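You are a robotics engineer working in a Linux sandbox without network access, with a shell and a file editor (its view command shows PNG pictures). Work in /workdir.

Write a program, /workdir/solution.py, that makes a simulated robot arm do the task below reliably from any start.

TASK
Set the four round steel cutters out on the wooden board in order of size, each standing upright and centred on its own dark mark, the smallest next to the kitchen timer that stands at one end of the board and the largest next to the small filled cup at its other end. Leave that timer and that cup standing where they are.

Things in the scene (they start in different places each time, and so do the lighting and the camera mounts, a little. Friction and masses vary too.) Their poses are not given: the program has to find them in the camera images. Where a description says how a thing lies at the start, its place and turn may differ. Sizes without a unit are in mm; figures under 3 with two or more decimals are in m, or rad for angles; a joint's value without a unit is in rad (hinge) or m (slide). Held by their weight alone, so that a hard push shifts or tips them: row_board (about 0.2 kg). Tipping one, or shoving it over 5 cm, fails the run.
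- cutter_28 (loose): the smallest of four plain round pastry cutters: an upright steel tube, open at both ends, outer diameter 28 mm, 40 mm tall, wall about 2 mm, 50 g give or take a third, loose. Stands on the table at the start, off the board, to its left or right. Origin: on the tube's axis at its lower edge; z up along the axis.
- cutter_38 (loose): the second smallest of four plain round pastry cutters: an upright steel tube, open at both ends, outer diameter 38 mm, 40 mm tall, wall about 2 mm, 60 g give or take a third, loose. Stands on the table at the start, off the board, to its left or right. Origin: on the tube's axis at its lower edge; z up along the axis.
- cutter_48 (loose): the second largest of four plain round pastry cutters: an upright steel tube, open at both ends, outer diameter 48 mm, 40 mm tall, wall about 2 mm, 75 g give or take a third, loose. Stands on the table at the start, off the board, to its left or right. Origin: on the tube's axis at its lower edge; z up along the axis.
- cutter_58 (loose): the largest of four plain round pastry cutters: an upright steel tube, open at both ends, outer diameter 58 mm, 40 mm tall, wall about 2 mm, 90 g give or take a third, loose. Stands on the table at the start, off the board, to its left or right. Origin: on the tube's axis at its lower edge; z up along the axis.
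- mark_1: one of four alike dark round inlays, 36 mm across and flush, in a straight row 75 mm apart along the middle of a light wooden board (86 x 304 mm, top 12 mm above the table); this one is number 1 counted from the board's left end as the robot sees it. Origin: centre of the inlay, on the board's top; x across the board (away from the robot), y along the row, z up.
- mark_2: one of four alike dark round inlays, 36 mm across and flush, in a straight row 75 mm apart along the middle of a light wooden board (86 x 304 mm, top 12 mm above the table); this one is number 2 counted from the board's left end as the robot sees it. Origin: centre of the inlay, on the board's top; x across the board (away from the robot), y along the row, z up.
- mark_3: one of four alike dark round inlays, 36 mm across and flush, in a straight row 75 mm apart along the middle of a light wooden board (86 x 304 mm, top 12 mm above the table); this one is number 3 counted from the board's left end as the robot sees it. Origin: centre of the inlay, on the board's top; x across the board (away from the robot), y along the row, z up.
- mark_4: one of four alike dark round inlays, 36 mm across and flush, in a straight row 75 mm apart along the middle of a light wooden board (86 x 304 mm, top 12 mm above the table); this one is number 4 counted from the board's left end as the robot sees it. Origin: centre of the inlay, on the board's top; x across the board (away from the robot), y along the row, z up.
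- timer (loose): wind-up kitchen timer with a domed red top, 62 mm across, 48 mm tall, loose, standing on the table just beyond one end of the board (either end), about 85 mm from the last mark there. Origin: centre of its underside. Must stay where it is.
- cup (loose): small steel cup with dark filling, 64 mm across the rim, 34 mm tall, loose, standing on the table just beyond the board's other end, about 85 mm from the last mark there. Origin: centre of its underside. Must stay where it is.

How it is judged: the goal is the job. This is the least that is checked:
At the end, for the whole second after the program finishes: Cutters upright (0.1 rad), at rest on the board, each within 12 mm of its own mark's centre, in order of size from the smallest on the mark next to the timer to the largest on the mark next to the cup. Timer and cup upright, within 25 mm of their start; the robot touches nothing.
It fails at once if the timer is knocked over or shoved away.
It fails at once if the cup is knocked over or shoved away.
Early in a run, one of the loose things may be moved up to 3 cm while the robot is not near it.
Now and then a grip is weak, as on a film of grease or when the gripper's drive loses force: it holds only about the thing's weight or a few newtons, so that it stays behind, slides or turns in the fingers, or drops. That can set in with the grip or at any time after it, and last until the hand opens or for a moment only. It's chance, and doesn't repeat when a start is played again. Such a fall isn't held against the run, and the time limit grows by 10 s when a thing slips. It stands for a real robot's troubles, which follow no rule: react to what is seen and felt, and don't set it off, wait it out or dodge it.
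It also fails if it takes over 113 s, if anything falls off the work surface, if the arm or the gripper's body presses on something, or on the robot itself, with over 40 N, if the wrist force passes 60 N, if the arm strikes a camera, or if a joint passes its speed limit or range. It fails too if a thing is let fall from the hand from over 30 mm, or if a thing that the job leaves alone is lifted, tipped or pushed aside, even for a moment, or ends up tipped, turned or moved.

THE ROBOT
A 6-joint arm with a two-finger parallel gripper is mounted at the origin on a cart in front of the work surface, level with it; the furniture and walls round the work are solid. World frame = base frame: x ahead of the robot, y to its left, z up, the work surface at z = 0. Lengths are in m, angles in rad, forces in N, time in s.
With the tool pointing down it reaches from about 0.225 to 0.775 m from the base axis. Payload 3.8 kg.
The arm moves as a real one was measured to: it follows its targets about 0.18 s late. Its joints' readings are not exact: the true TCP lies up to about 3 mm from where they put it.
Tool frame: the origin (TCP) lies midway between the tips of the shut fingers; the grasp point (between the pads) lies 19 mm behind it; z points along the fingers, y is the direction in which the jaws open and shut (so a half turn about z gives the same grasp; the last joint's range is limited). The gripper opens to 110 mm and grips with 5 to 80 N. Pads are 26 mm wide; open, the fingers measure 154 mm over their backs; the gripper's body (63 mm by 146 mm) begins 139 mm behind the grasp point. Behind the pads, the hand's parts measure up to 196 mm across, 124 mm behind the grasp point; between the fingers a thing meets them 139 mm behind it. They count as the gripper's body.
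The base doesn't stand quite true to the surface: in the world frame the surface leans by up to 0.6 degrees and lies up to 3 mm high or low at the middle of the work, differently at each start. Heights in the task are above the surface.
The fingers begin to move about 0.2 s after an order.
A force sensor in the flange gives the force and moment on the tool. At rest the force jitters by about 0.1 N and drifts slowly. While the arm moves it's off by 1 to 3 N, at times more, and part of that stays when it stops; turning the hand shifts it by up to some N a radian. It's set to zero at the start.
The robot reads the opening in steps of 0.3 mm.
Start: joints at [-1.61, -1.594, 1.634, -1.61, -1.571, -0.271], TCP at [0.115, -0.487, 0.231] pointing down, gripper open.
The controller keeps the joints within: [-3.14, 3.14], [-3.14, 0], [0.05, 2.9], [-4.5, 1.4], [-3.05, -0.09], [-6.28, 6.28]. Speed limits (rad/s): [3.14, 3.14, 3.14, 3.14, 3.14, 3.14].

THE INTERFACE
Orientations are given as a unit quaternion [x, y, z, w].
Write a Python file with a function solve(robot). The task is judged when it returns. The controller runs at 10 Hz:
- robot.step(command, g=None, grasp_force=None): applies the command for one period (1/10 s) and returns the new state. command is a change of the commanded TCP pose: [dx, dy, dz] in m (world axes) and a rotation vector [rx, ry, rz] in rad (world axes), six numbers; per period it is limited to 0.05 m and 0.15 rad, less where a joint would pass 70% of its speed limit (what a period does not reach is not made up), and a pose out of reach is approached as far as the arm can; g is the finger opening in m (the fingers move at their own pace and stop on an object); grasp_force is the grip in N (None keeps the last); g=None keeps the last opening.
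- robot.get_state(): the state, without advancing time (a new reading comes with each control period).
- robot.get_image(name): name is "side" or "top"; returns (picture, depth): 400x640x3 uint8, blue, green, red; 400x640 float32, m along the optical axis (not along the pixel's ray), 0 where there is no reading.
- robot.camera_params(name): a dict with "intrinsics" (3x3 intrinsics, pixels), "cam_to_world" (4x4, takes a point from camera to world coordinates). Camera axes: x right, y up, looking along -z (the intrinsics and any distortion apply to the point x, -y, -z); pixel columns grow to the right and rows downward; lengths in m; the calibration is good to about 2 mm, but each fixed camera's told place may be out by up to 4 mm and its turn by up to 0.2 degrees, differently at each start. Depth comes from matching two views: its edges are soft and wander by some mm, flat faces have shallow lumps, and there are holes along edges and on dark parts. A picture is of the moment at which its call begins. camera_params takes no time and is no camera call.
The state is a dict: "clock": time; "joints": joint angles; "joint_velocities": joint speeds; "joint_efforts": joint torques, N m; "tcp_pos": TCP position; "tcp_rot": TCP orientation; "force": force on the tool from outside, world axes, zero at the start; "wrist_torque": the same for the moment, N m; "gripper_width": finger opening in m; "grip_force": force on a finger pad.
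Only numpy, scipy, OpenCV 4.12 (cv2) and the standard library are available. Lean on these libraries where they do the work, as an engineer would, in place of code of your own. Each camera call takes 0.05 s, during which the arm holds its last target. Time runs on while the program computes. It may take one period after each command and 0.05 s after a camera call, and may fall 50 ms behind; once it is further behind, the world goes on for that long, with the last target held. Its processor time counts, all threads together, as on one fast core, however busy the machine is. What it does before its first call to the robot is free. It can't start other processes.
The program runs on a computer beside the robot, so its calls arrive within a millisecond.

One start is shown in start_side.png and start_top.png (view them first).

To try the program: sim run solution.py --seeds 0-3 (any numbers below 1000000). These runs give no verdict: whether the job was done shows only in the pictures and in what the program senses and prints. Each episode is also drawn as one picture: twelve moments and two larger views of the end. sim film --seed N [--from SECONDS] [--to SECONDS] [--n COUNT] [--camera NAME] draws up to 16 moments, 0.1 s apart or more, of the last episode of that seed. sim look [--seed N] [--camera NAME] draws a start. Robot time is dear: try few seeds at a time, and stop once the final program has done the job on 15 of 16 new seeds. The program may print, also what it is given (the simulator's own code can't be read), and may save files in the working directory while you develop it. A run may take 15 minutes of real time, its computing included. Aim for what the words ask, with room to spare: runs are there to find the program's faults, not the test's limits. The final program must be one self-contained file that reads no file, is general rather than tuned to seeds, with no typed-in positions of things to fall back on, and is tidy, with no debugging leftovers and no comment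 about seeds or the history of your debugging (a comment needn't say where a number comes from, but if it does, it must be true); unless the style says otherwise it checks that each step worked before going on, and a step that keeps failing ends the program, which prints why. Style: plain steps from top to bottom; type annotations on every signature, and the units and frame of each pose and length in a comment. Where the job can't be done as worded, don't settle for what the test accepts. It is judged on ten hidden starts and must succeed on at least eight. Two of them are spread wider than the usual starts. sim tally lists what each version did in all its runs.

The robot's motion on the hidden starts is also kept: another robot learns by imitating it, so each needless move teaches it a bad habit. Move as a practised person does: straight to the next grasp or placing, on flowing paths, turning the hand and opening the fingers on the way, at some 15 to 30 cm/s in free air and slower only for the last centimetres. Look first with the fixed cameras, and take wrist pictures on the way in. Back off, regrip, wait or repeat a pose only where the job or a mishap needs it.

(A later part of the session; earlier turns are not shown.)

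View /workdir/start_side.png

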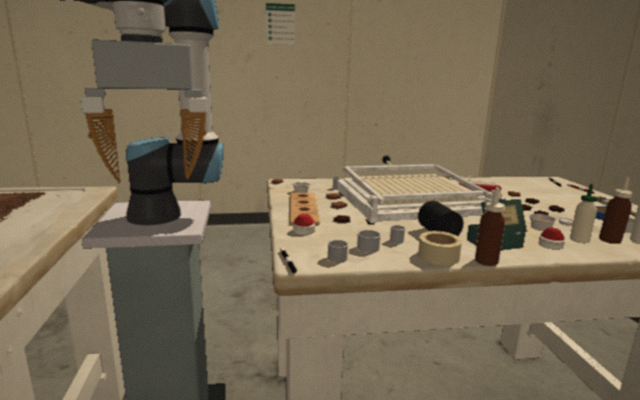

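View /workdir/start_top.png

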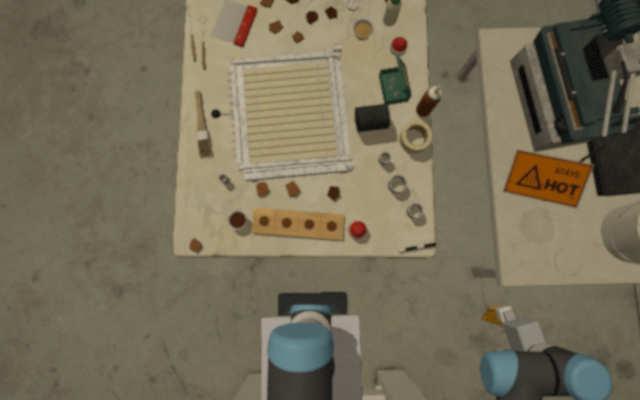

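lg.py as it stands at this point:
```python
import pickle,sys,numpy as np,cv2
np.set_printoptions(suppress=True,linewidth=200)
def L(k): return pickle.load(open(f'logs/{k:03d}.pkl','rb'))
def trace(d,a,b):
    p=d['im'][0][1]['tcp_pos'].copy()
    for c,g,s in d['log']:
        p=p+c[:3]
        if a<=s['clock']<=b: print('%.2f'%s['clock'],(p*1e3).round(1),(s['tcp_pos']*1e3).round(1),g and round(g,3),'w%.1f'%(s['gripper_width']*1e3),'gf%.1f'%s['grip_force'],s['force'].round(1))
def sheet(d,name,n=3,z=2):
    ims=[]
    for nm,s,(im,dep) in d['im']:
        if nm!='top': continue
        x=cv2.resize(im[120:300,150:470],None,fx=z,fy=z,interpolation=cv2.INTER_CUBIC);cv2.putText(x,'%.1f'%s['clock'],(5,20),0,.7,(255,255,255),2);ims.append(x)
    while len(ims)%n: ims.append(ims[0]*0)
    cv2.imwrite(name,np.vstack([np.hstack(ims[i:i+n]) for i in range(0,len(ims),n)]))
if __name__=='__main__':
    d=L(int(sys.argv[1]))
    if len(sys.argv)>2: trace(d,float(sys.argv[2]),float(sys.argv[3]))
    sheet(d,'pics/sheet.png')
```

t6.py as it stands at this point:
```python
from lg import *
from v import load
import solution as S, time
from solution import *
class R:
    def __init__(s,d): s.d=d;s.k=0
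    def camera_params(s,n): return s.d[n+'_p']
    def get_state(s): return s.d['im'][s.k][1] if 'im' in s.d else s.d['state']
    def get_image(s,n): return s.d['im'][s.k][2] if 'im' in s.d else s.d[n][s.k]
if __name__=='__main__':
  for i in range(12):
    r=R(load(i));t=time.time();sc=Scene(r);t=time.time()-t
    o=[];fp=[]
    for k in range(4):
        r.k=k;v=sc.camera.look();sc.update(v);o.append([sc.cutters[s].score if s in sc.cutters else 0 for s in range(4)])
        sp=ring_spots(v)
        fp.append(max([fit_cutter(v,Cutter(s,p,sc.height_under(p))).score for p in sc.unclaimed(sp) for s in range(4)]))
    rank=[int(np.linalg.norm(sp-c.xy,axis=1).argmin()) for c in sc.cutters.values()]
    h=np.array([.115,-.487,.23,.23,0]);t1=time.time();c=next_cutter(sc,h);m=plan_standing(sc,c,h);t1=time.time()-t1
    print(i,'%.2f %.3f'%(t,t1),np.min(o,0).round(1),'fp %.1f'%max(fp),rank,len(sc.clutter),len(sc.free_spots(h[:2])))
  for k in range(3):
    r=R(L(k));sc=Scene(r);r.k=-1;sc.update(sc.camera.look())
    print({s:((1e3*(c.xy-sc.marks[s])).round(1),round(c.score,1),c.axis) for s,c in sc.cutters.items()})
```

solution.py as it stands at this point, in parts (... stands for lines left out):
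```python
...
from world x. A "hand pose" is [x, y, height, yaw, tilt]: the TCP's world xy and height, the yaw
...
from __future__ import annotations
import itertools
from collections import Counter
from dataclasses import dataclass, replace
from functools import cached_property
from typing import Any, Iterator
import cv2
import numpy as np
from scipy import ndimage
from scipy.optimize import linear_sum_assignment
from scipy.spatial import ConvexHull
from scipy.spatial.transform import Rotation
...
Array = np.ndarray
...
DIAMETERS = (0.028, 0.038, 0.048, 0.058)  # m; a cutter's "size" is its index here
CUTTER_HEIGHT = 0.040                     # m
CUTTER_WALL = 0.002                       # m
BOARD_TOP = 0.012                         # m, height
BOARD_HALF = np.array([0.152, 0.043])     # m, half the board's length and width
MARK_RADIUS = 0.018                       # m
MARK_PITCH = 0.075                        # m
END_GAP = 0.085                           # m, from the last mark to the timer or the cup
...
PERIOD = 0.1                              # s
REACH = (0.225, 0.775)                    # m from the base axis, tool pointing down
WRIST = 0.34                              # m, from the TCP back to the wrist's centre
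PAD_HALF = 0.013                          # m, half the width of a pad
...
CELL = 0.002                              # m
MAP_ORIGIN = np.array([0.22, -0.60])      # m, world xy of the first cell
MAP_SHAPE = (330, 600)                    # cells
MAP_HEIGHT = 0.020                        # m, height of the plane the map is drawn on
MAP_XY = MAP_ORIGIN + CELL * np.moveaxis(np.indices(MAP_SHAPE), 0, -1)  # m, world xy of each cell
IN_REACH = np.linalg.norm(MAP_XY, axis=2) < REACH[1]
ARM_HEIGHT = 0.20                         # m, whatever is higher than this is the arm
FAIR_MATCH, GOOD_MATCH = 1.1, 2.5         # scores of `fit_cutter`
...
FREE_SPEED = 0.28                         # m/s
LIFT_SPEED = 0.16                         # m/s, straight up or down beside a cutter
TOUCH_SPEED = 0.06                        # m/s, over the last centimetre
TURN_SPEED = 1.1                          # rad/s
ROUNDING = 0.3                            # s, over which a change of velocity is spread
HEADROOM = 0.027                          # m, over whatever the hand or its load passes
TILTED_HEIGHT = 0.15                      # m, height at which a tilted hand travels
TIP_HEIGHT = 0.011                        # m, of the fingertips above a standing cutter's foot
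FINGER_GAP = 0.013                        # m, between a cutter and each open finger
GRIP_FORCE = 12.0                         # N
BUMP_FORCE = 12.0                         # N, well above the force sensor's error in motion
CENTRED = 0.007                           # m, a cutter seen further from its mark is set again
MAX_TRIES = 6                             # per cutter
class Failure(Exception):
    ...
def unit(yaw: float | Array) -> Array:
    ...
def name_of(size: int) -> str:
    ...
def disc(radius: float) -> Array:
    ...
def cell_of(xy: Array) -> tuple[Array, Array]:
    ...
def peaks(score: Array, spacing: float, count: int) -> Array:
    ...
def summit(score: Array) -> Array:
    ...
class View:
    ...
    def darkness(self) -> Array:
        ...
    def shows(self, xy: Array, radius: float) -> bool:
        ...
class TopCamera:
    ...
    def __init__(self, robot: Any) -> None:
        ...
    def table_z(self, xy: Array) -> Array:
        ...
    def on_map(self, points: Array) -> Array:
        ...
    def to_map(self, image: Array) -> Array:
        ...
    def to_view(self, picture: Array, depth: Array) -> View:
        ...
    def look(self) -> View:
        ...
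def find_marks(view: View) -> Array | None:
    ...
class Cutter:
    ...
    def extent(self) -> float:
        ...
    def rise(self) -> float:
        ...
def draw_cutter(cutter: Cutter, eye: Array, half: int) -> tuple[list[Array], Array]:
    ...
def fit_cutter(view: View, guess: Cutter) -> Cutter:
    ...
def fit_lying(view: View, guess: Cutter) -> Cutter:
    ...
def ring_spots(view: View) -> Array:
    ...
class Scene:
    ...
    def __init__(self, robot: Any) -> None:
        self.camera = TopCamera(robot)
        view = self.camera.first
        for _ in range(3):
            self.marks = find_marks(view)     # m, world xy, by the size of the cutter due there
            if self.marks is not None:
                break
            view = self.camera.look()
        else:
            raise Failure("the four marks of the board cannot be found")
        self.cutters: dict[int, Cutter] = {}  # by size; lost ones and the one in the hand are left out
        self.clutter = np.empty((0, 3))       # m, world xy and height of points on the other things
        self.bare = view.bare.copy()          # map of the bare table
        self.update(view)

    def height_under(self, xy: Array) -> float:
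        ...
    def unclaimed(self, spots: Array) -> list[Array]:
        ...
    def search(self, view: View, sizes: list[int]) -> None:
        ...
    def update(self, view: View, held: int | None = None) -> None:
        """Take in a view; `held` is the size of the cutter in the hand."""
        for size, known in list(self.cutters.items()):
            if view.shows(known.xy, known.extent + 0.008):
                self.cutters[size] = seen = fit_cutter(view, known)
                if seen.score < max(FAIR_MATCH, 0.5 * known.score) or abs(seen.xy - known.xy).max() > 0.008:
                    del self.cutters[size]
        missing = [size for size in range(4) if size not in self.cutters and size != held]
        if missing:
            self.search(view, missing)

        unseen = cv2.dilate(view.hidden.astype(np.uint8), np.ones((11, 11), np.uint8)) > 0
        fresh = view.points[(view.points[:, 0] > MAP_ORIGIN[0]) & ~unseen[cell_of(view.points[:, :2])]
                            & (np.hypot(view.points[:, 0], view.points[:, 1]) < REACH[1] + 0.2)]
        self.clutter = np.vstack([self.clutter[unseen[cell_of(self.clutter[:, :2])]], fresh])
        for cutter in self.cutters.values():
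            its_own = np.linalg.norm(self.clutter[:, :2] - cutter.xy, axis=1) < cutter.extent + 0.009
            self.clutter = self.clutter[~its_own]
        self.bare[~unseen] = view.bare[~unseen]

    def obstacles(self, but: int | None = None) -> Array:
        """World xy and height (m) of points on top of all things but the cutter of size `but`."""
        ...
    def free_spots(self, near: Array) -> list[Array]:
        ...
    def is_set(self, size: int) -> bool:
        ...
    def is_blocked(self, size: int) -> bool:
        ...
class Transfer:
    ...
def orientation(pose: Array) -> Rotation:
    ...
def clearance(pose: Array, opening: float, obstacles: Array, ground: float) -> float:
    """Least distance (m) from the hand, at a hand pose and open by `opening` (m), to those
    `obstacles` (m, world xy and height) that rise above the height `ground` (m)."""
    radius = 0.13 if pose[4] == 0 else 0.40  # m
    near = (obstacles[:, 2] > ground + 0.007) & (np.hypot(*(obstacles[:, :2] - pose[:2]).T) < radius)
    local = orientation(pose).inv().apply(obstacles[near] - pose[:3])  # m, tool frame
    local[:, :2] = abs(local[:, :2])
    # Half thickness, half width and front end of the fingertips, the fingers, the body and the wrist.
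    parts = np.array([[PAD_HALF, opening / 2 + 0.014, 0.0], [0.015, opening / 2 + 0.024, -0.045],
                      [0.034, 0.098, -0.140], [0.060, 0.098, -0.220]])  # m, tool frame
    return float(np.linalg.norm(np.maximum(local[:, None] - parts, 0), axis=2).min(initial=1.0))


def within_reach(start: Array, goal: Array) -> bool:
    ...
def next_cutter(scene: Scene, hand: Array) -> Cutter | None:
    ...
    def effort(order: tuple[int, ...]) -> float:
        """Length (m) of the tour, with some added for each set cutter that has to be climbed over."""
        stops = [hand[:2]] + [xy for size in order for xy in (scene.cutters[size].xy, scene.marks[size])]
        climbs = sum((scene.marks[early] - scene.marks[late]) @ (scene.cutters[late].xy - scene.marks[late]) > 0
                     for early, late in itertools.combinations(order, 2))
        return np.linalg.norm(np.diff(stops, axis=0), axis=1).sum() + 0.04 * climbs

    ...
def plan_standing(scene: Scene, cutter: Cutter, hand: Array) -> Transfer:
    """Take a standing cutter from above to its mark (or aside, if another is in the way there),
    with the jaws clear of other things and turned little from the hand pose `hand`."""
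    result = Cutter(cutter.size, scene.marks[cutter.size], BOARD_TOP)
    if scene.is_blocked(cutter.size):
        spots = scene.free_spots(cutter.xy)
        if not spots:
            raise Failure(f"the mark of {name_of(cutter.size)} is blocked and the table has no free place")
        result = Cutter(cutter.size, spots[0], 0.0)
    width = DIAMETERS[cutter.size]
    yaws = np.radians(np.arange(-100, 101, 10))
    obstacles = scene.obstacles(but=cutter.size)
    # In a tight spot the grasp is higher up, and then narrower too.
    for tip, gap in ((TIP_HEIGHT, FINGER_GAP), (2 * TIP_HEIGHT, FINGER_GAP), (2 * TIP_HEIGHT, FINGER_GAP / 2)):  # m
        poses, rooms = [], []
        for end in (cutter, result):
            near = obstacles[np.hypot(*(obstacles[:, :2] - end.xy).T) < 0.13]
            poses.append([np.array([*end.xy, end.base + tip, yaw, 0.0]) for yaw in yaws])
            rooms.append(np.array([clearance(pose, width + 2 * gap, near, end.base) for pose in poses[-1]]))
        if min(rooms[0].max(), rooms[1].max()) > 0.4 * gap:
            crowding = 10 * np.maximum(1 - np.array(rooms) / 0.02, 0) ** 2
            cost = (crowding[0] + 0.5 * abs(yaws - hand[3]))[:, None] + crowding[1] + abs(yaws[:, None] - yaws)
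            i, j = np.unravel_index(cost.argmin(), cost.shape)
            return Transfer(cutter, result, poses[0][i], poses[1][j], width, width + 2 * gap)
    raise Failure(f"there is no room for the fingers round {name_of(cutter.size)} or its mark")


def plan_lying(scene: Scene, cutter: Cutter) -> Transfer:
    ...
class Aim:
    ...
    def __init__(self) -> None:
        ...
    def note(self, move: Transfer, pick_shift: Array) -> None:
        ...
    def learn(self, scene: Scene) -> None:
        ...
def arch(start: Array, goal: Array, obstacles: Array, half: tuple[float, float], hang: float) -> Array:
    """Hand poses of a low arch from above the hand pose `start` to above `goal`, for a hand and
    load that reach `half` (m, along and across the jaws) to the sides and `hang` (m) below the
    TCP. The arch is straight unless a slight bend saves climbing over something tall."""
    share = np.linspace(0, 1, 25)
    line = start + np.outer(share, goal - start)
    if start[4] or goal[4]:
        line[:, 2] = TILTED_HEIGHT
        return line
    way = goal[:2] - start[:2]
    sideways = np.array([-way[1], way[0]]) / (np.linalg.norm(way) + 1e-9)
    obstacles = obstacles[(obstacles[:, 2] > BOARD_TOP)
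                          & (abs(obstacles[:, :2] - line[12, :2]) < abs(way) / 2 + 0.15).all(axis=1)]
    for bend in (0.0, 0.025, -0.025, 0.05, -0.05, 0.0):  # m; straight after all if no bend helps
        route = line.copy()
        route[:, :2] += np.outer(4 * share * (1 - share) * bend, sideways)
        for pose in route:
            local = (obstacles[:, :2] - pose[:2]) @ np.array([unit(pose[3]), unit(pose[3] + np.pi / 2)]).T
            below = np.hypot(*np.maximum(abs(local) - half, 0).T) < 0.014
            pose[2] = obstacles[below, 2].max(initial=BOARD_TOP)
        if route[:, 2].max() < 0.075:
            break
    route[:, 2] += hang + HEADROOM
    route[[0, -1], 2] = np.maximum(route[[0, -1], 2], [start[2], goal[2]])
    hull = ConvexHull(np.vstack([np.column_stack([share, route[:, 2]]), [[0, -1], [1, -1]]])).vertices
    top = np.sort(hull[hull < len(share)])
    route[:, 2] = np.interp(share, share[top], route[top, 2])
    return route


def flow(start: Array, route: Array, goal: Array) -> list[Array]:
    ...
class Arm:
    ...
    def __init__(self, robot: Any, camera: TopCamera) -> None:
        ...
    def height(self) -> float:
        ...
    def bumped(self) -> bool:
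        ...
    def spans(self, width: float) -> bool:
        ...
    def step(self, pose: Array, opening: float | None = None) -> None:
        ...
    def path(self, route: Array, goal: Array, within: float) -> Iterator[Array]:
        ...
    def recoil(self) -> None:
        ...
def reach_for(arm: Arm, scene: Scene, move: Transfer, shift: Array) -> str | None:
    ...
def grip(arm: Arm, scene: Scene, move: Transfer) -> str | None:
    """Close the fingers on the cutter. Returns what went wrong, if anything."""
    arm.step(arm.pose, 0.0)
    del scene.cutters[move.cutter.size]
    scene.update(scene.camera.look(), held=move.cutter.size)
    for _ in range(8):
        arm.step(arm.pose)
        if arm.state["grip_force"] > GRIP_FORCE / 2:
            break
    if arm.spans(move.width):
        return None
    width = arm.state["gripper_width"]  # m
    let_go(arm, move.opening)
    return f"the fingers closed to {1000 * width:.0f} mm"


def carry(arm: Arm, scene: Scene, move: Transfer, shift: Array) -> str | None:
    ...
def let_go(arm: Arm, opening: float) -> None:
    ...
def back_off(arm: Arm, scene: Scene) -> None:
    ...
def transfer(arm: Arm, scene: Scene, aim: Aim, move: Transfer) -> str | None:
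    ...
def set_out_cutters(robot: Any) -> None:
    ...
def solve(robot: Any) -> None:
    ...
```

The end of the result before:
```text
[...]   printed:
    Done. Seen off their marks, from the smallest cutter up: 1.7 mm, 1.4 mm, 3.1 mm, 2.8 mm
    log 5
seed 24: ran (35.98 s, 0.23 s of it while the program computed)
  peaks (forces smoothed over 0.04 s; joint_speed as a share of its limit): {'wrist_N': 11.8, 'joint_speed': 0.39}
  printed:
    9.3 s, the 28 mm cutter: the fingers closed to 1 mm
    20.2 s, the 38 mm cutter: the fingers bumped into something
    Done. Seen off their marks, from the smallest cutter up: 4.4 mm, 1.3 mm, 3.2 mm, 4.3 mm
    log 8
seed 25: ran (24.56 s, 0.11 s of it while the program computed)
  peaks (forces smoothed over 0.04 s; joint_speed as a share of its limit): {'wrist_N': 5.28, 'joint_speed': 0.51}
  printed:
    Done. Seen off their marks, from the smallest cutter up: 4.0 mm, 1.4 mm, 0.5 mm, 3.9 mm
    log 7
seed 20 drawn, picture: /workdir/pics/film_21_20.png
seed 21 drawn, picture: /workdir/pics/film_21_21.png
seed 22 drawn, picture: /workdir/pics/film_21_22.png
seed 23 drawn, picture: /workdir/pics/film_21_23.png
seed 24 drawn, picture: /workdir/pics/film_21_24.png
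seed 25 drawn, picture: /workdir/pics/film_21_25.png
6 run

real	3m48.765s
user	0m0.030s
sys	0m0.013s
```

```bash
cd /workdir; python3 lg.py 8 7 10; python3 lg.py 8 18.8 21.2
```

View /workdir/pics/sheet.png

```text
7.03 [491.5 209.   80.3] [470.3 185.7  80.6] 0.054 w55.0 gf0.0 [-0.6 -0.4  0.7]
7.13 [504.5 222.8  78.6] [482.9 199.1  80.7] 0.054 w54.0 gf0.0 [-0.7 -1.4  0.8]
7.23 [517.1 236.2  75.7] [495.8 212.8  79.7] 0.054 w54.0 gf0.0 [-1.3 -2.3  0.7]
7.33 [527.8 247.5  71.3] [508.4 226.3  77.6] 0.054 w54.0 gf0.0 [-0.1 -1.7 -1. ]
7.43 [534.5 254.7  63.3] [519.8 238.5  74. ] 0.054 w54.0 gf0.0 [ 0.4 -0.5  0.9]
7.53 [537.3 257.7  51.6] [528.6 247.9  67.8] 0.054 w54.0 gf0.0 [ 1.6 -1.8  1.6]
7.63 [537.6 258.   38.9] [534.  253.8  58.5] 0.054 w54.0 gf0.0 [ 0.4 -0.7  1. ]
7.73 [537.6 258.   29.9] [536.3 256.5  47.3] None w54.0 gf0.0 [ 0.  -1.5 -0.6]
7.83 [537.6 258.   25.9] [537.1 257.5  37.2] None w54.0 gf0.0 [ 0.2 -1.5 -1. ]
7.93 [537.6 258.   24.7] [537.4 257.8  30.4] None w54.0 gf0.0 [ 0.6 -1.7  0.3]
8.03 [537.6 258.   24.7] [537.5 257.9  26.8] 0.0 w54.0 gf0.0 [ 0.6 -2.5  0.5]
8.18 [537.6 258.   24.7] [537.6 258.   25.1] None w44.9 gf0.0 [ 0.4 -2.1  0.1]
8.28 [537.6 258.   24.7] [537.6 258.   24.8] None w10.7 gf0.0 [ 0.  -1.8  0.3]
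8.38 [537.6 258.   24.7] [537.6 258.   24.7] None w1.3 gf0.0 [ 0.1 -1.9 -0.1]
8.48 [537.6 258.   24.7] [537.6 258.   24.7] None w0.6 gf0.0 [ 0.4 -1.9  0.5]
8.58 [537.6 258.   24.7] [537.6 258.   24.7] None w0.6 gf0.0 [ 0.3 -1.7  0.5]
8.68 [537.6 258.   24.7] [537.6 258.   24.7] None w0.6 gf0.0 [ 0.5 -1.7 -0. ]
8.78 [537.6 258.   24.7] [537.6 258.   24.7] None w0.6 gf0.0 [ 0.3 -2.   0.2]
8.88 [537.6 258.   24.7] [537.6 258.   24.7] None w0.6 gf0.0 [ 0.3 -1.9  0.1]
8.98 [537.6 258.   24.7] [537.6 258.   24.7] 0.054 w0.6 gf0.0 [-0.  -1.7  0.5]
9.08 [537.6 258.   24.7] [537.6 258.   24.7] 0.054 w0.6 gf0.0 [ 0.5 -1.8  0.2]
9.18 [537.6 258.   24.7] [537.6 258.   24.7] 0.054 w26.5 gf0.0 [ 0.3 -1.7  0.3]
9.28 [537.6 258.   24.7] [537.6 258.   24.7] 0.054 w50.2 gf0.0 [ 0.3 -2.   0.4]
9.38 [537.6 258.   27.7] [537.5 258.   24.8] None w53.4 gf0.0 [ 0.  -1.8  0.1]
9.48 [537.6 258.   35.7] [537.5 258.   26.6] None w54.0 gf0.0 [ 0.2 -1.6 -0.4]
9.58 [537.6 258.   48.7] [537.5 258.   31.8] None w54.0 gf0.0 [ 0.9 -2.1 -0.9]
9.68 [537.6 258.   64.6] [537.5 258.   41.5] None w54.0 gf0.0 [-0.5 -1.9 -0.6]
9.78 [534.8 258.   77.3] [537.5 258.   54.5] None w54.0 gf0.0 [-0.2 -2.3 -0.1]
9.88 [526.4 258.   84.9] [535.9 258.1  67.7] None w54.0 gf0.0 [ 2.1 -1.5  0.2]
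9.98 [510.2 258.   87.5] [530.3 258.   77.8] None w54.0 gf0.0 [ 2.5 -0.9  0.5]
18.88 [ 573.  -193.2   70.9] [ 559.4 -179.9   73.2] 0.064 w64.1 gf0.0 [-0.3 -0.2  0. ]
18.98 [ 582.  -200.5   69.6] [ 567.4 -187.7   71.9] 0.064 w64.1 gf0.0 [-0.5 -0.7 -0.3]
19.08 [ 591.5 -207.3   68.4] [ 576.  -195.2   70.7] 0.064 w64.1 gf0.0 [-0.6  0.  -0.1]
19.18 [ 601.6 -213.7   67.1] [ 585.2 -202.4   69.4] 0.064 w64.1 gf0.0 [ 0.1 -0.6  0.8]
19.28 [ 609.9 -218.7   62.8] [ 594.7 -209.    68. ] 0.064 w64.1 gf0.0 [-0.  -1.5 -0.4]
19.38 [ 615.  -221.6   54. ] [ 603.6 -214.8   65. ] 0.064 w64.1 gf0.0 [-0.6 -1.4  0.4]
19.48 [ 616.9 -222.6   40.6] [ 610.4 -218.9   58.6] 0.064 w64.1 gf0.0 [ 0.6 -1.5  1.8]
19.58 [ 616.9 -222.6   26.6] [ 614.5 -221.3   48.4] 0.064 w64.1 gf0.0 [ 1.7 -1.9 -0.3]
19.68 [ 616.9 -222.6   16.4] [ 616.1 -222.2   35.9] None w64.1 gf0.0 [ 1.  -1.6  0.2]
19.78 [ 616.9 -222.6   11.1] [ 616.6 -222.5   24.6] None w64.1 gf0.0 [ 0.2 -1.6 -0.4]
19.88 [ 616.9 -222.6    9.3] [ 616.7 -222.6   16.5] None w64.1 gf0.6 [ 0.4 -2.1  0.7]
19.98 [ 616.9 -222.6    9.3] [ 617.2 -223.3   12.7] None w63.8 gf5.1 [ 0.  -7.7 10. ]
20.08 [ 616.9 -222.6   32.7] [ 617.3 -223.7   12.7] None w63.8 gf4.0 [ 1.4 -8.2  3.1]
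20.18 [ 616.9 -222.6   32.7] [ 616.8 -222.8   21.4] None w63.8 gf0.0 [-0.1 -2.3  0.9]
20.28 [ 616.9 -222.6   35.7] [ 617.1 -222.8   29. ] None w64.1 gf0.0 [ 0.2 -1.7  0.1]
20.38 [ 616.9 -222.6   43.7] [ 617.  -222.7   33.4] None w64.1 gf0.0 [-0.3 -1.6 -1. ]
20.48 [ 616.9 -222.6   56.7] [ 616.8 -222.6   39.5] None w64.1 gf0.0 [-0.3 -1.7 -1.2]
20.58 [ 615.1 -222.6   70.5] [ 616.7 -222.7   49.2] None w64.1 gf0.0 [-0.2 -1.5 -1. ]
20.68 [ 608.2 -222.6   79.3] [ 615.7 -222.7   61.3] None w64.1 gf0.0 [ 0.7 -1.6  0.2]
20.78 [ 593.9 -222.6   83. ] [ 611.2 -222.8   71.8] None w64.1 gf0.0 [ 1.6 -1.6  0.7]
20.88 [ 571.9 -222.6   83.1] [ 601.1 -222.9   78.7] None w64.1 gf0.0 [ 0.9 -1.7  0.1]
20.98 [ 545.9 -222.6   83. ] [ 584.3 -223.    81.8] None w64.1 gf0.0 [ 2.  -2.3  0.2]
21.08 [ 518.  -222.6   82.9] [ 562.  -223.2   83. ] None w64.1 gf0.0 [ 1.3 -1.5  0.2]
21.18 [ 490.1 -222.6   83.9] [ 536.3 -223.4   83.4] None w64.1 gf0.0 [ 0.9 -2.5 -0.5]
```

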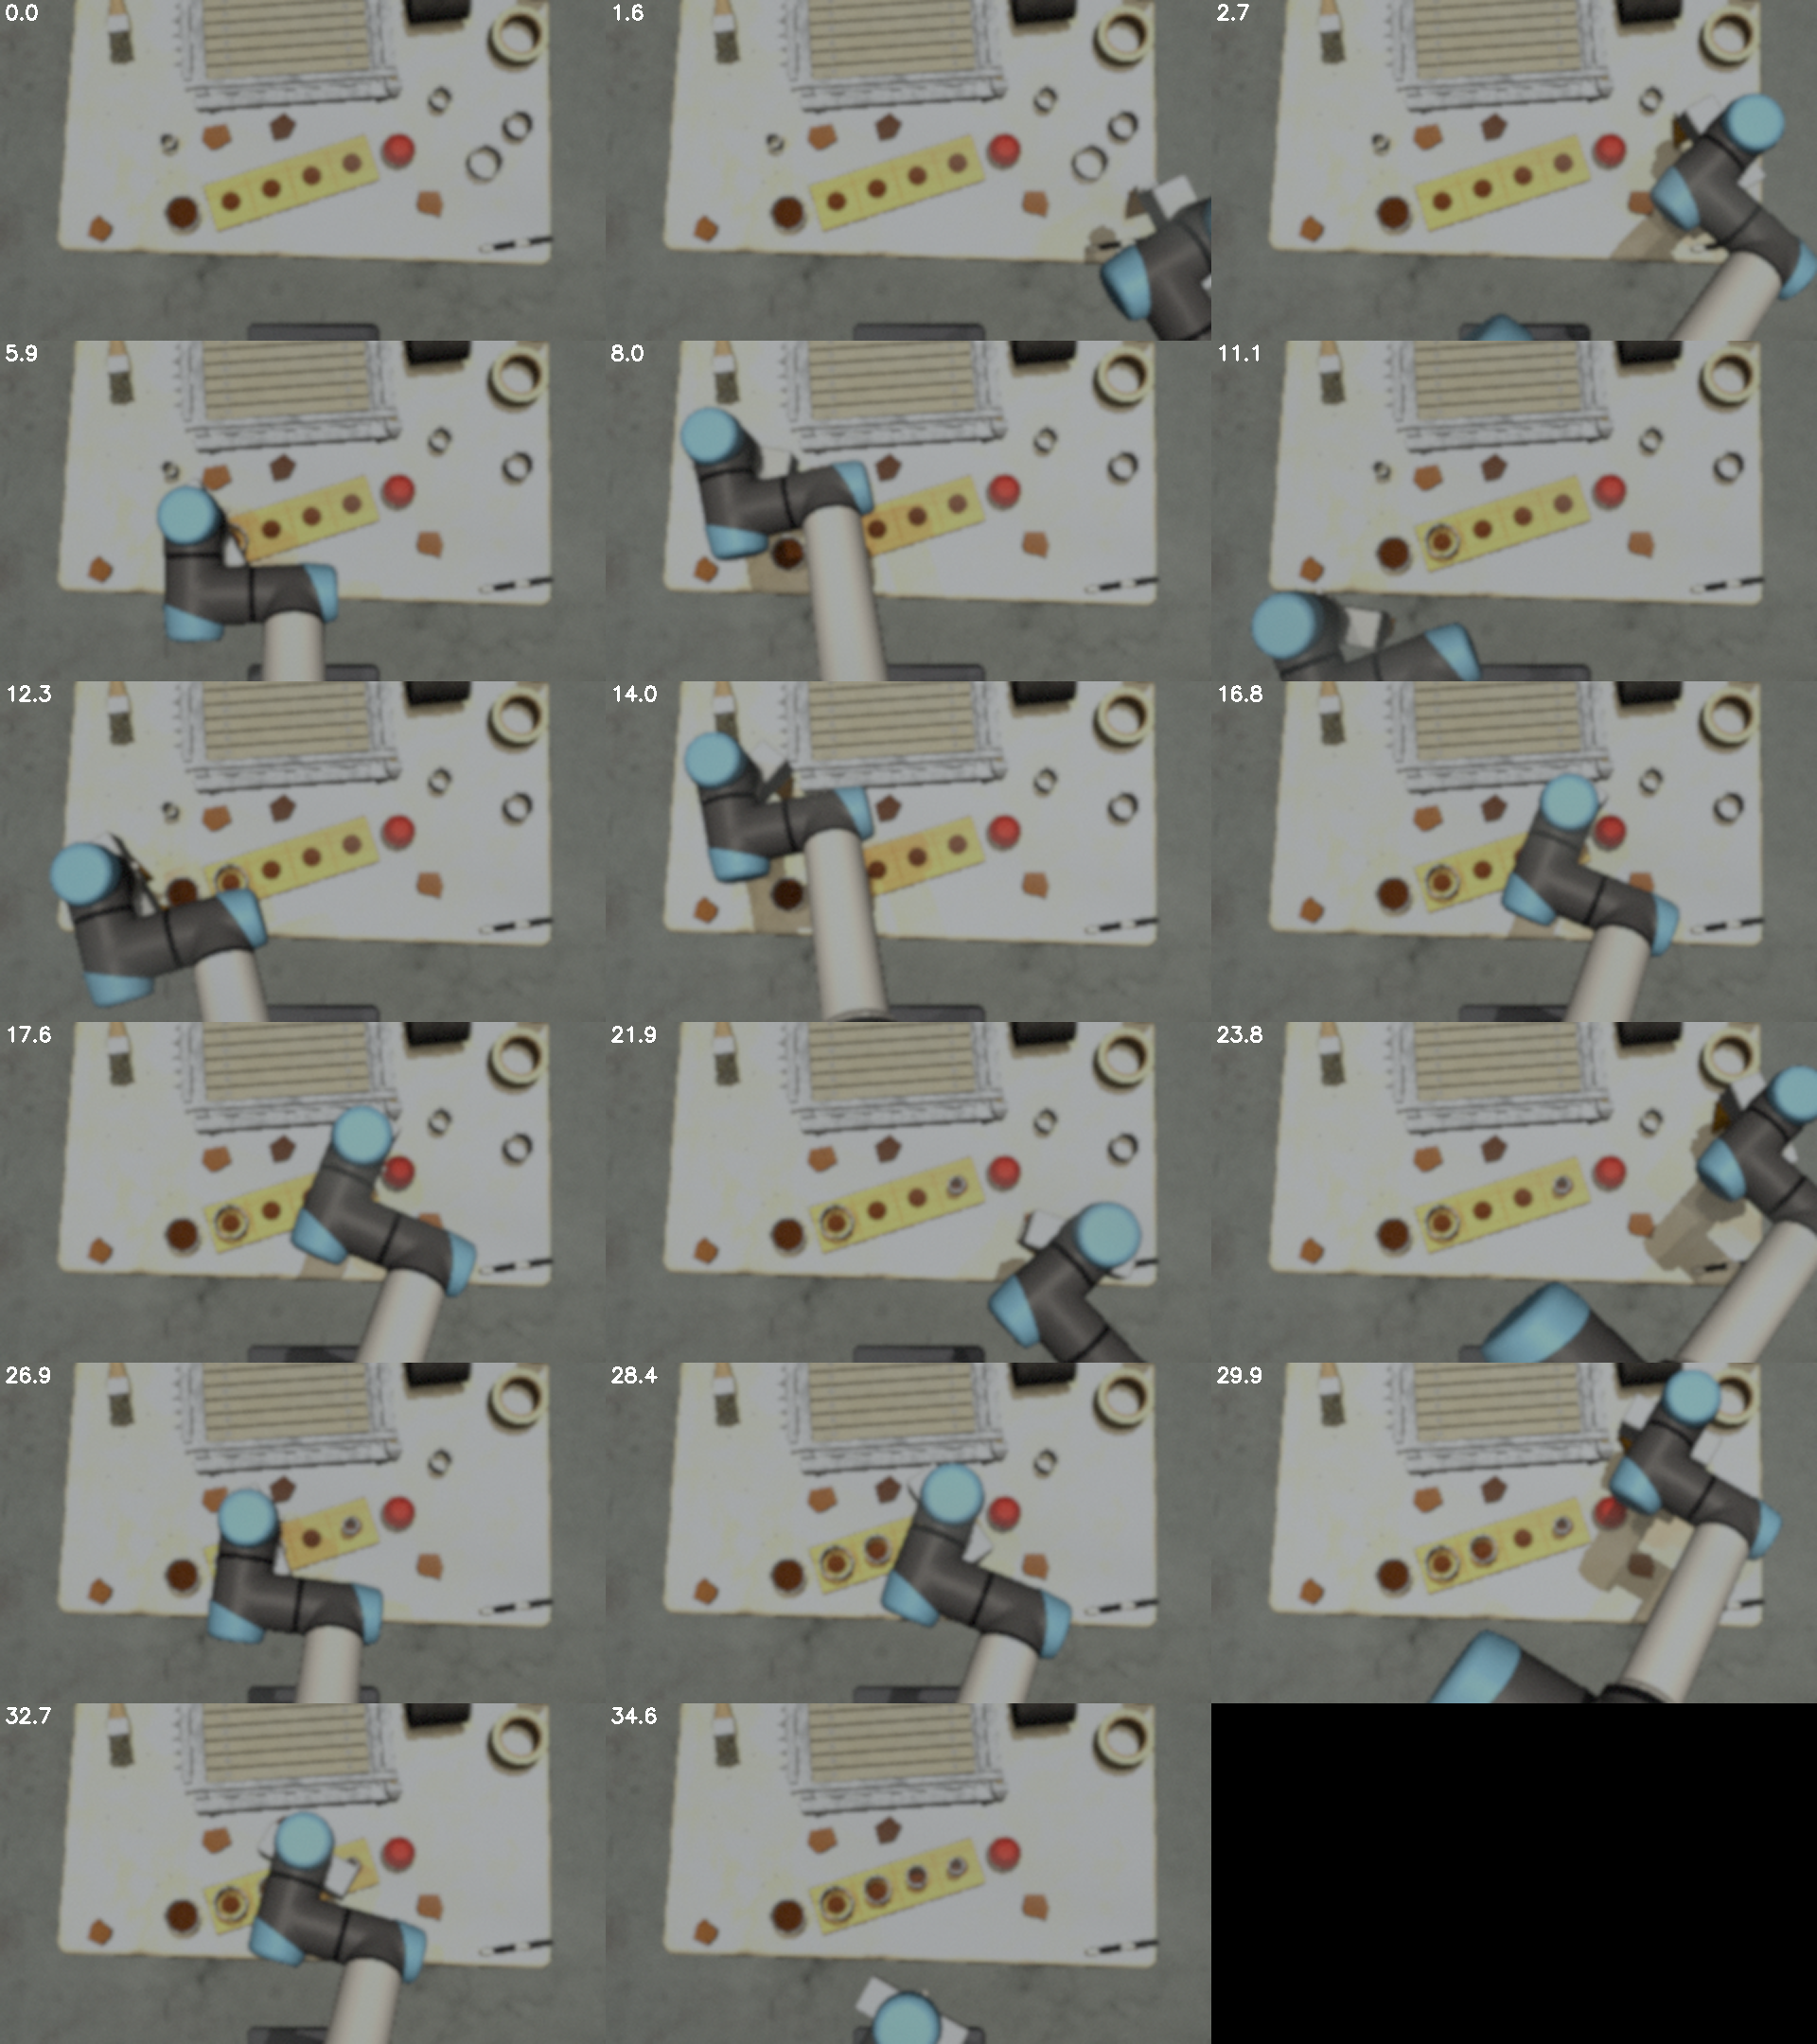

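```bash
cd /workdir; cat > rp.py <<'E'
from lg import *
import solution as S
from solution import *
from t6 import R
import matplotlib
E
cat > rp.py <<'E'
from lg import *
import solution as S
from solution import *
from t6 import R
d=L(8);r=R(d);sc=Scene(r)
def yaw(s):
    j=Rotation.from_quat(s['tcp_rot']).apply([0,1,0]);return np.arctan2(j[1],j[0])
def plot(pts,pose,op):
    im=np.zeros((700,700,3),np.uint8);f=lambda p:(int(350-(p[1]-pose[1])*2500),int(350-(p[0]-pose[0])*2500))
    for p in pts[np.argsort(pts[:,2])]:
        cv2.circle(im,f(p),3,cv2.applyColorMap(np.uint8([[min(255,p[2]/.12*255)]]),cv2.COLORMAP_TURBO)[0,0].tolist(),-1)
    for t in(.014,.024):
      c=np.array([f(pose[:2]+a*(op/2+t)*unit(pose[3])+b*.013*unit(pose[3]+np.pi/2)) for a,b in((1,1),(1,-1),(-1,-1),(-1,1))]);cv2.polylines(im,[c],True,(255,255,255))
    return im
ims=[]
for k,(n,s,_) in enumerate(d['im']):
    r.k=k;sc.update(sc.camera.look());print('%.1f'%s['clock'],s['tcp_pos'].round(3),'%.0f'%np.degrees(yaw(s)),{z:(c.xy.round(3).tolist(),round(c.score,1)) for z,c in sc.cutters.items()})
    if k in (0,8,9):
        s=[x[2] for x in d['log'] if x[2]['clock']>19.95][0];pose=np.array([*s['tcp_pos'],yaw(s),0]);print(pose,clearance(pose,.064,sc.obstacles(1),0))
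        ims.append(plot(sc.obstacles(),pose,.064))
cv2.imwrite('pics/b.png',np.hstack(ims))
E
python3 rp.py; sim film --seed 24 --from 19.5 --to 20.3 --n 4
```

View /workdir/pics/b.png

```text
0.0 [ 0.115 -0.487  0.231] 13 {0: ([0.538, 0.258], 3.4), 1: ([0.618, -0.223], 2.8), 2: ([0.568, -0.359], 3.3), 3: ([0.502, -0.298], 3.3)}
[ 0.61724432 -0.22332433  0.01272327  1.22093526  0.        ] 0.008632450538107668
1.6 [ 0.368 -0.365  0.122] 24 {0: ([0.538, 0.257], 2.8), 1: ([0.618, -0.223], 3.0), 2: ([0.568, -0.36], 2.9), 3: ([0.501, -0.298], 3.1)}
2.7 [ 0.502 -0.298  0.021] 30 {0: ([0.538, 0.258], 3.0), 1: ([0.618, -0.225], 2.8), 2: ([0.568, -0.36], 2.9), 3: ([0.501, -0.298], 3.1)}
5.9 [0.435 0.148 0.036] 30 {0: ([0.538, 0.258], 3.0), 1: ([0.616, -0.224], 2.6), 2: ([0.568, -0.36], 3.3)}
8.0 [0.537 0.258 0.027] 80 {0: ([0.538, 0.258], 3.0), 1: ([0.617, -0.224], 2.7), 2: ([0.568, -0.36], 3.5)}
11.1 [0.302 0.258 0.111] 80 {1: ([0.617, -0.224], 2.5), 2: ([0.567, -0.36], 3.0), 0: ([0.561, 0.257], 3.1), 3: ([0.434, 0.144], 2.5)}
12.3 [0.406 0.258 0.095] 31 {1: ([0.616, -0.223], 2.8), 2: ([0.568, -0.36], 3.0), 0: ([0.562, 0.257], 2.9), 3: ([0.434, 0.144], 2.5)}
14.0 [0.562 0.258 0.015] -40 {1: ([0.619, -0.223], 2.7), 2: ([0.568, -0.36], 3.5), 0: ([0.562, 0.257], 2.9), 3: ([0.434, 0.144], 2.5)}
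16.8 [ 0.505 -0.065  0.023] -40 {1: ([0.616, -0.223], 3.2), 2: ([0.568, -0.36], 3.2), 3: ([0.435, 0.145], 2.1)}
[ 0.61724432 -0.22332433  0.01272327  1.22093526  0.        ] 0.009763669951748516
17.6 [ 0.506 -0.068  0.063] -38 {1: ([0.617, -0.224], 2.7), 2: ([0.568, -0.36], 2.9), 3: ([0.435, 0.146], 2.4)}
[ 0.61724432 -0.22332433  0.01272327  1.22093526  0.        ] 0.00852565322626226
21.9 [ 0.382 -0.223  0.106] 70 {1: ([0.618, -0.223], 3.3), 2: ([0.567, -0.36], 3.3), 3: ([0.434, 0.145], 2.3), 0: ([0.498, -0.063], 3.0)}
23.8 [ 0.57  -0.362  0.009] 20 {1: ([0.618, -0.222], 3.0), 2: ([0.567, -0.36], 3.3), 3: ([0.435, 0.146], 2.0), 0: ([0.5, -0.063], 3.3)}
26.9 [0.461 0.075 0.024] 20 {1: ([0.617, -0.224], 3.0), 3: ([0.435, 0.146], 2.0), 0: ([0.499, -0.063], 3.0)}
28.4 [ 0.479 -0.049  0.084] 34 {1: ([0.617, -0.223], 2.8), 3: ([0.434, 0.145], 2.0), 0: ([0.499, -0.063], 3.0)}
29.9 [ 0.62  -0.226  0.011] 60 {1: ([0.617, -0.223], 2.8), 3: ([0.435, 0.145], 2.0), 0: ([0.5, -0.062], 2.9), 2: ([0.458, 0.075], 2.5)}
32.7 [0.484 0.004 0.023] 60 {3: ([0.435, 0.145], 2.0), 0: ([0.5, -0.062], 2.9), 2: ([0.458, 0.075], 2.5)}
34.6 [0.258 0.003 0.109] 60 {3: ([0.436, 0.144], 2.1), 0: ([0.5, -0.063], 3.0), 2: ([0.458, 0.074], 2.4), 1: ([0.482, 0.006], 2.9)}
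picture: /workdir/pics/part_0_24.png
```

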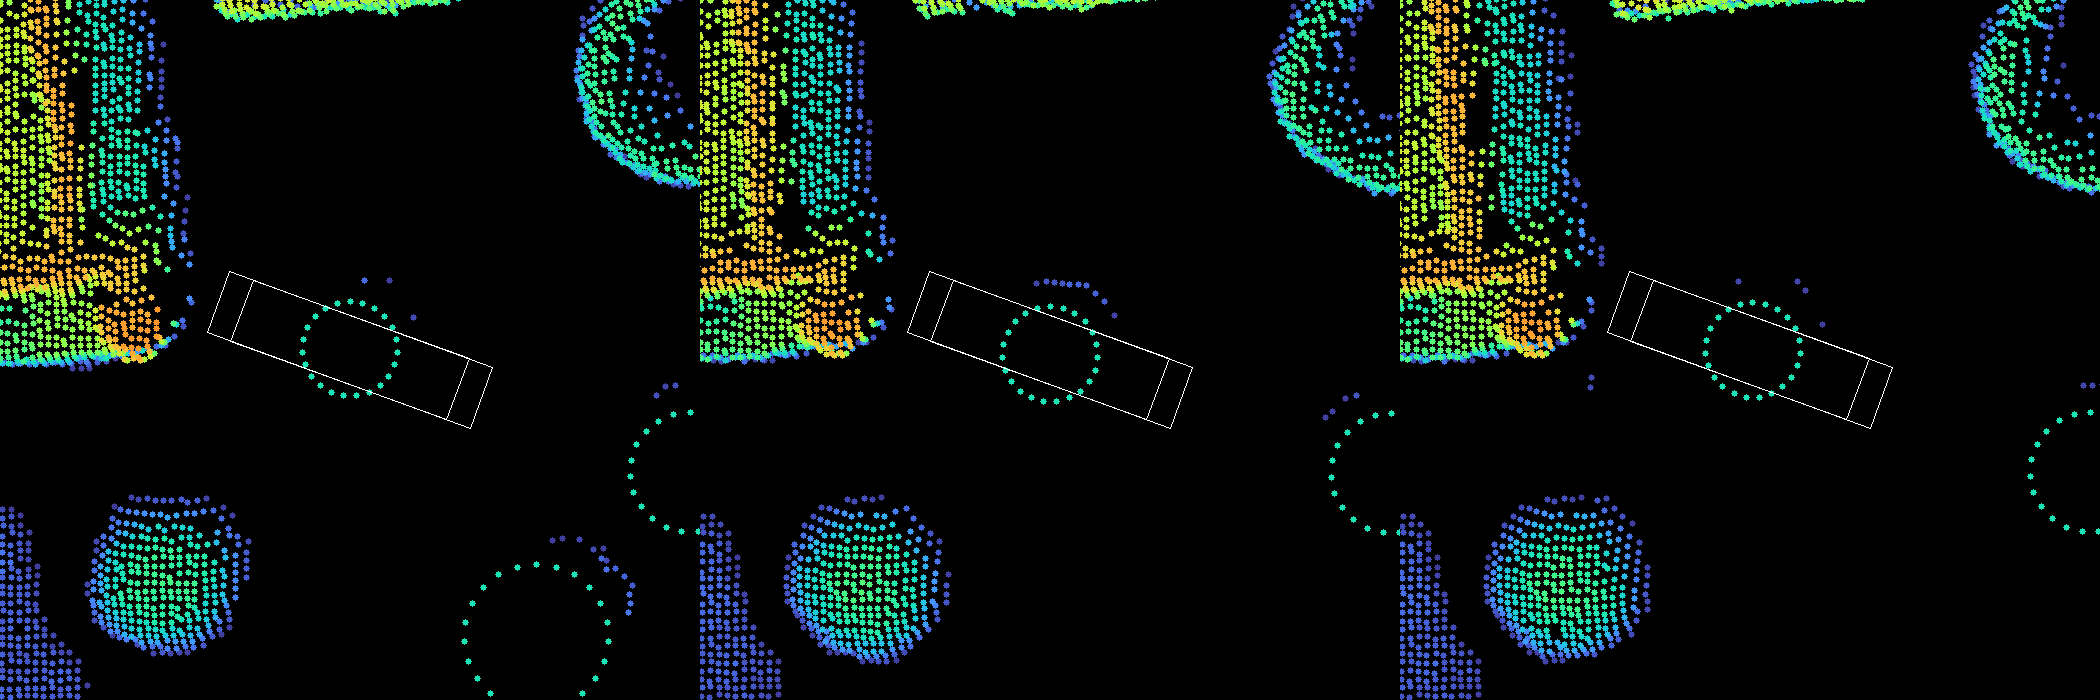

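```bash
cd /workdir; cat > ed.py <<'E'
def edit(pairs,f='solution.py'):
    s=open(f).read()
    for a,b in pairs:
        assert s.count(a)==1,(s.count(a),a)
        s=s.replace(a,b)
    open(f,'w').write(s)
E
python3 - <<'E'
from ed import edit
edit([
("""        for cutter in self.cutters.values():
            its_own = np.linalg.norm(self.clutter[:, :2] - cutter.xy, axis=1) < cutter.extent + 0.009
            self.clutter = self.clutter[~its_own]
""","""        for cutter in self.cutters.values():
            # A cutter's own points trail off behind its top edge, along the camera's rays.
            rays = self.clutter - view.eye
            at_top = view.eye[:2] + rays[:, :2] * (cutter.base + cutter.rise - view.eye[2]) / rays[:, 2:]  # m, world xy
            away = np.minimum(np.hypot(*(at_top - cutter.xy).T), np.hypot(*(self.clutter[:, :2] - cutter.xy).T))  # m
            self.clutter = self.clutter[away > cutter.extent + 0.011]
"""),
("""        for size, known in list(self.cutters.items()):
            if view.shows(known.xy, known.extent + 0.008):
""","""        self.covered = {size for size, known in self.cutters.items() if not view.shows(known.xy, known.extent + 0.008)}
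        for size, known in list(self.cutters.items()):
            if size not in self.covered:
"""),
("""        self.bare = view.bare.copy()          # map of the bare table
""","""        self.bare = view.bare.copy()          # map of the bare table
        self.covered: set[int] = set()        # sizes of the cutters that the arm hid in the latest view
"""),
("""        \"\"\"Length (m) of the tour, with some added for each set cutter that has to be climbed over.\"\"\"
""","""        \"\"\"Length (m) of the tour, with a little added for each set cutter to be climbed over and
        much for starting with a cutter that was not in the latest view.\"\"\"
"""),
(".sum() + 0.04 * climbs",".sum() + 0.04 * climbs + (order[0] in scene.covered)"),
("[0.015, opening / 2 + 0.024, -0.045]","[0.022, opening / 2 + 0.036, -0.045]"),
("    # Half thickness, half width and front end of the fingertips, the fingers, the body and the wrist.\n",
 "    # Half thickness, half width and front end of the fingertips, the fingers (with a wide berth\n    # for tall things), the body and the wrist.\n"),
("np.array(rooms) / 0.02, 0)","np.array(rooms) / 0.022, 0)"),
("""    for bend in (0.0, 0.025, -0.025, 0.05, -0.05, 0.0):""","""    berth = np.where(obstacles[:, 2] > 0.06, 0.028, 0.014)  # m
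    for bend in (0.0, 0.025, -0.025, 0.05, -0.05, 0.075, -0.075, 0.0):"""),
("half, 0).T) < 0.014","half, 0).T) < berth"),
("""        if arm.state["grip_force"] > GRIP_FORCE / 2:""","""        if arm.state["grip_force"] > GRIP_FORCE / 2 or arm.state["gripper_width"] < move.width / 2:"""),
])
E
cat > scan.py <<'E'
from lg import *
from solution import *
from t6 import R
for k in range(int(sys.argv[1]),int(sys.argv[2])+1):
    d=L(k);r=R(d);sc=Scene(r);last={z:(c.xy,0) for z,c in sc.cutters.items()};ev=[]
    v0=sc.camera.first;al=(sc.marks[3]-sc.marks[0])/.225
    for i,(n,s,_) in enumerate(d['im']):
        r.k=i;v=sc.camera.look();sc.update(v)
        for z,c in sc.cutters.items():
            if z in sc.covered: continue
            if z in last and .006<np.linalg.norm(c.xy-last[z][0])<.05: ev.append('c%d moved %.0fmm in %.1f-%.1f'%(z,1e3*np.linalg.norm(c.xy-last[z][0]),last[z][1],s['clock']))
            last[z]=(c.xy,s['clock'])
    # shift of board, timer, cup between first and last view
    out=[]
    for nm,xy,h in (('board',sc.marks.mean(0),(40,78)),('timer',sc.marks[0]-.085*al,(14,14)),('cup',sc.marks[3]+.085*al,(14,14))):
        f=lambda v:np.log(v.colour[...,2]/v.colour[...,0]).astype(np.float32)
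        i,j=cell_of(xy);T=f(v0)[i-h[0]:i+h[0],j-h[1]:j+h[1]];P=f(v)[max(0,i-h[0]-18):i+h[0]+18,j-h[1]-18:j+h[1]+18]
        out.append('%s %.0f'%(nm,np.linalg.norm((summit(cv2.matchTemplate(P,T,cv2.TM_CCOEFF_NORMED))-18)*2)))
    g=None;weak=[]
    for a,b in zip(d['log'],d['log'][1:]):
        g=b[1] if b[1] is not None else g
        if g==0 and a[2]['grip_force']>1 and abs(b[2]['grip_force']-a[2]['grip_force'])>1 and b[2]['grip_force']<11: weak.append('%.1f gf%.1f w%.0f'%(b[2]['clock'],b[2]['grip_force'],b[2]['gripper_width']*1e3))
    print(k,ev,out,weak,{z:(1e3*(c.xy-sc.marks[z])).round().tolist() for z,c in sorted(sc.cutters.items())})
E
python3 scan.py 0 8
cat > lay.txt <<'E'


_Scene,_Arm,_job=Scene,Arm,set_out_cutters
def set_out_cutters(robot):
    global Scene,Arm
    scene=_Scene(robot);arm=_Arm(robot,scene.camera);aim=Aim()
    for size,axis in LAY:
        c=scene.cutters[size];done=False
        for spot in _Scene.free_spots(scene,c.xy):
            scene.free_spots=lambda near:[c.xy]
            try: m=plan_lying(scene,Cutter(size,spot,0.0,np.radians(axis)))
            except Failure: continue
            finally: del scene.free_spots
            if m.result.axis is None: done=True;break
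        if not done: print('no plan',size);continue
        print('lay',size,spot,axis,transfer(arm,scene,aim,Transfer(c,m.cutter,m.place,m.pick,m.width,m.opening)))
        scene.cutters.pop(size,None);back_off(arm,scene)
        print('  seen',scene.cutters.get(size))
    Scene=lambda r:scene;Arm=lambda r,c:arm
    _t=transfer
    def tr(arm,scene,aim,m):
        print('%.1f'%arm.state['clock'],m.cutter,m.pick.round(3),m.place.round(3));return _t(arm,scene,aim,m)
    globals()['transfer']=tr
    _job(robot)
E
(cat solution.py lay.txt; echo "LAY=[(0,80),(2,20)]"; cat wrap.txt) > devlay.py; sim run devlay.py --seeds 24
```

```text
0 ['c0 moved 21mm in 2.5-5.6'] ['board 1', 'timer 0', 'cup 0'] [] {0: [-3.0, 2.0], 1: [1.0, -4.0], 2: [-2.0, -3.0], 3: [-2.0, 1.0]}
1 ['c1 moved 17mm in 2.6-5.7'] ['board 1', 'timer 0', 'cup 0'] [] {0: [2.0, -0.0], 1: [4.0, -2.0], 2: [5.0, -0.0], 3: [-1.0, -0.0]}
2 ['c2 moved 29mm in 0.0-1.5'] ['board 1', 'timer 0', 'cup 0'] [] {0: [4.0, -1.0], 1: [3.0, -4.0], 2: [4.0, -1.0], 3: [2.0, -2.0]}
3 ['c1 moved 20mm in 2.8-5.6'] ['board 1', 'timer 0', 'cup 0'] [] {0: [-2.0, -3.0], 1: [4.0, 2.0], 2: [-3.0, -3.0], 3: [-2.0, -4.0]}
4 ['c3 moved 21mm in 2.6-5.6'] ['board 0', 'timer 0', 'cup 0'] [] {0: [1.0, 3.0], 1: [-0.0, 2.0], 2: [3.0, 1.0], 3: [-0.0, -1.0]}
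5 ['c3 moved 17mm in 2.9-6.2'] ['board 1', 'timer 0', 'cup 0'] [] {0: [-0.0, -2.0], 1: [1.0, -1.0], 2: [3.0, -0.0], 3: [-2.0, -2.0]}
6 ['c0 moved 16mm in 2.8-6.6'] ['board 2', 'timer 0', 'cup 0'] [] {0: [-0.0, -1.0], 1: [-5.0, -4.0], 2: [-0.0, -3.0], 3: [1.0, 0.0]}
7 [] ['board 0', 'timer 1', 'cup 0'] [] {0: [-2.0, -3.0], 1: [-1.0, 0.0], 2: [-0.0, 0.0], 3: [-2.0, -3.0]}
8 ['c0 moved 23mm in 2.7-11.1'] ['board 1', 'timer 0', 'cup 0'] [] {0: [-3.0, 3.0], 1: [1.0, -0.0], 2: [1.0, -3.0], 3: [1.0, -4.0]}
seed 24: ran (30.42 s, 0.47 s of it while the program computed)
  peaks (forces smoothed over 0.04 s; joint_speed as a share of its limit): {'wrist_N': 3.52, 'joint_speed': 0.48}
  printed:
    lay 0 [0.572 0.356] 80 it was moved
      seen Cutter(size=0, xy=array([0.5604383 , 0.25629034]), base=0.0, axis=None, score=3.4903945922851562)
    no plan 2
    4.7 Cutter(size=3, xy=array([ 0.50169069, -0.2977938 ]), base=0.0, axis=None, score=3.2403814792633057) [ 0.502 -0.298  0.011  0.     0.   ] [ 0.435  0.149  0.023 -0.698  0.   ]
    11.0 Cutter(size=0, xy=array([0.56119074, 0.25784779]), base=0.0, axis=None, score=2.9884138107299805) [0.561 0.258 0.011 0.    0.   ] [ 0.503 -0.066  0.023  0.     0.   ]
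    15.9 Cutter(size=1, xy=array([ 0.61618075, -0.22407887]), base=0.0, axis=None, score=2.6390013694763184) [ 0.616 -0.224  0.011  0.     0.   ] [0.48  0.006 0.023 0.    0.   ]
    21.1 Cutter(size=2, xy=array([ 0.56799385, -0.3597602 ]), base=0.0, axis=None, score=3.5306625366210938) [ 0.568 -0.36   0.011  0.     0.   ] [0.458 0.077 0.023 0.    0.   ]
    Done. Seen off their marks, from the smallest cutter up: 5.2 mm, 0.7 mm, 2.0 mm, 6.2 mm
    log 9
seed 24 drawn, picture: /workdir/pics/film_22_24.png
1 run
```

```bash
cd /workdir; python3 -c "
from lg import *
d=L(9);print([(round(s['clock'],2),s['tcp_pos'].round(2)) for n,s,_ in d['im'][:4]])"; sim film --seed 24 --from 1.7 --to 3.2 --n 16 --camera top
```

```text
[(0.0, array([ 0.11, -0.49,  0.23])), (3.36, array([0.42, 0.06, 0.15])), (4.69, array([0.25, 0.1 , 0.15])), (6.07, array([ 0.38, -0.11,  0.11]))]
picture: /workdir/pics/part_1_24.png
```

View /workdir/pics/part_1_24.png

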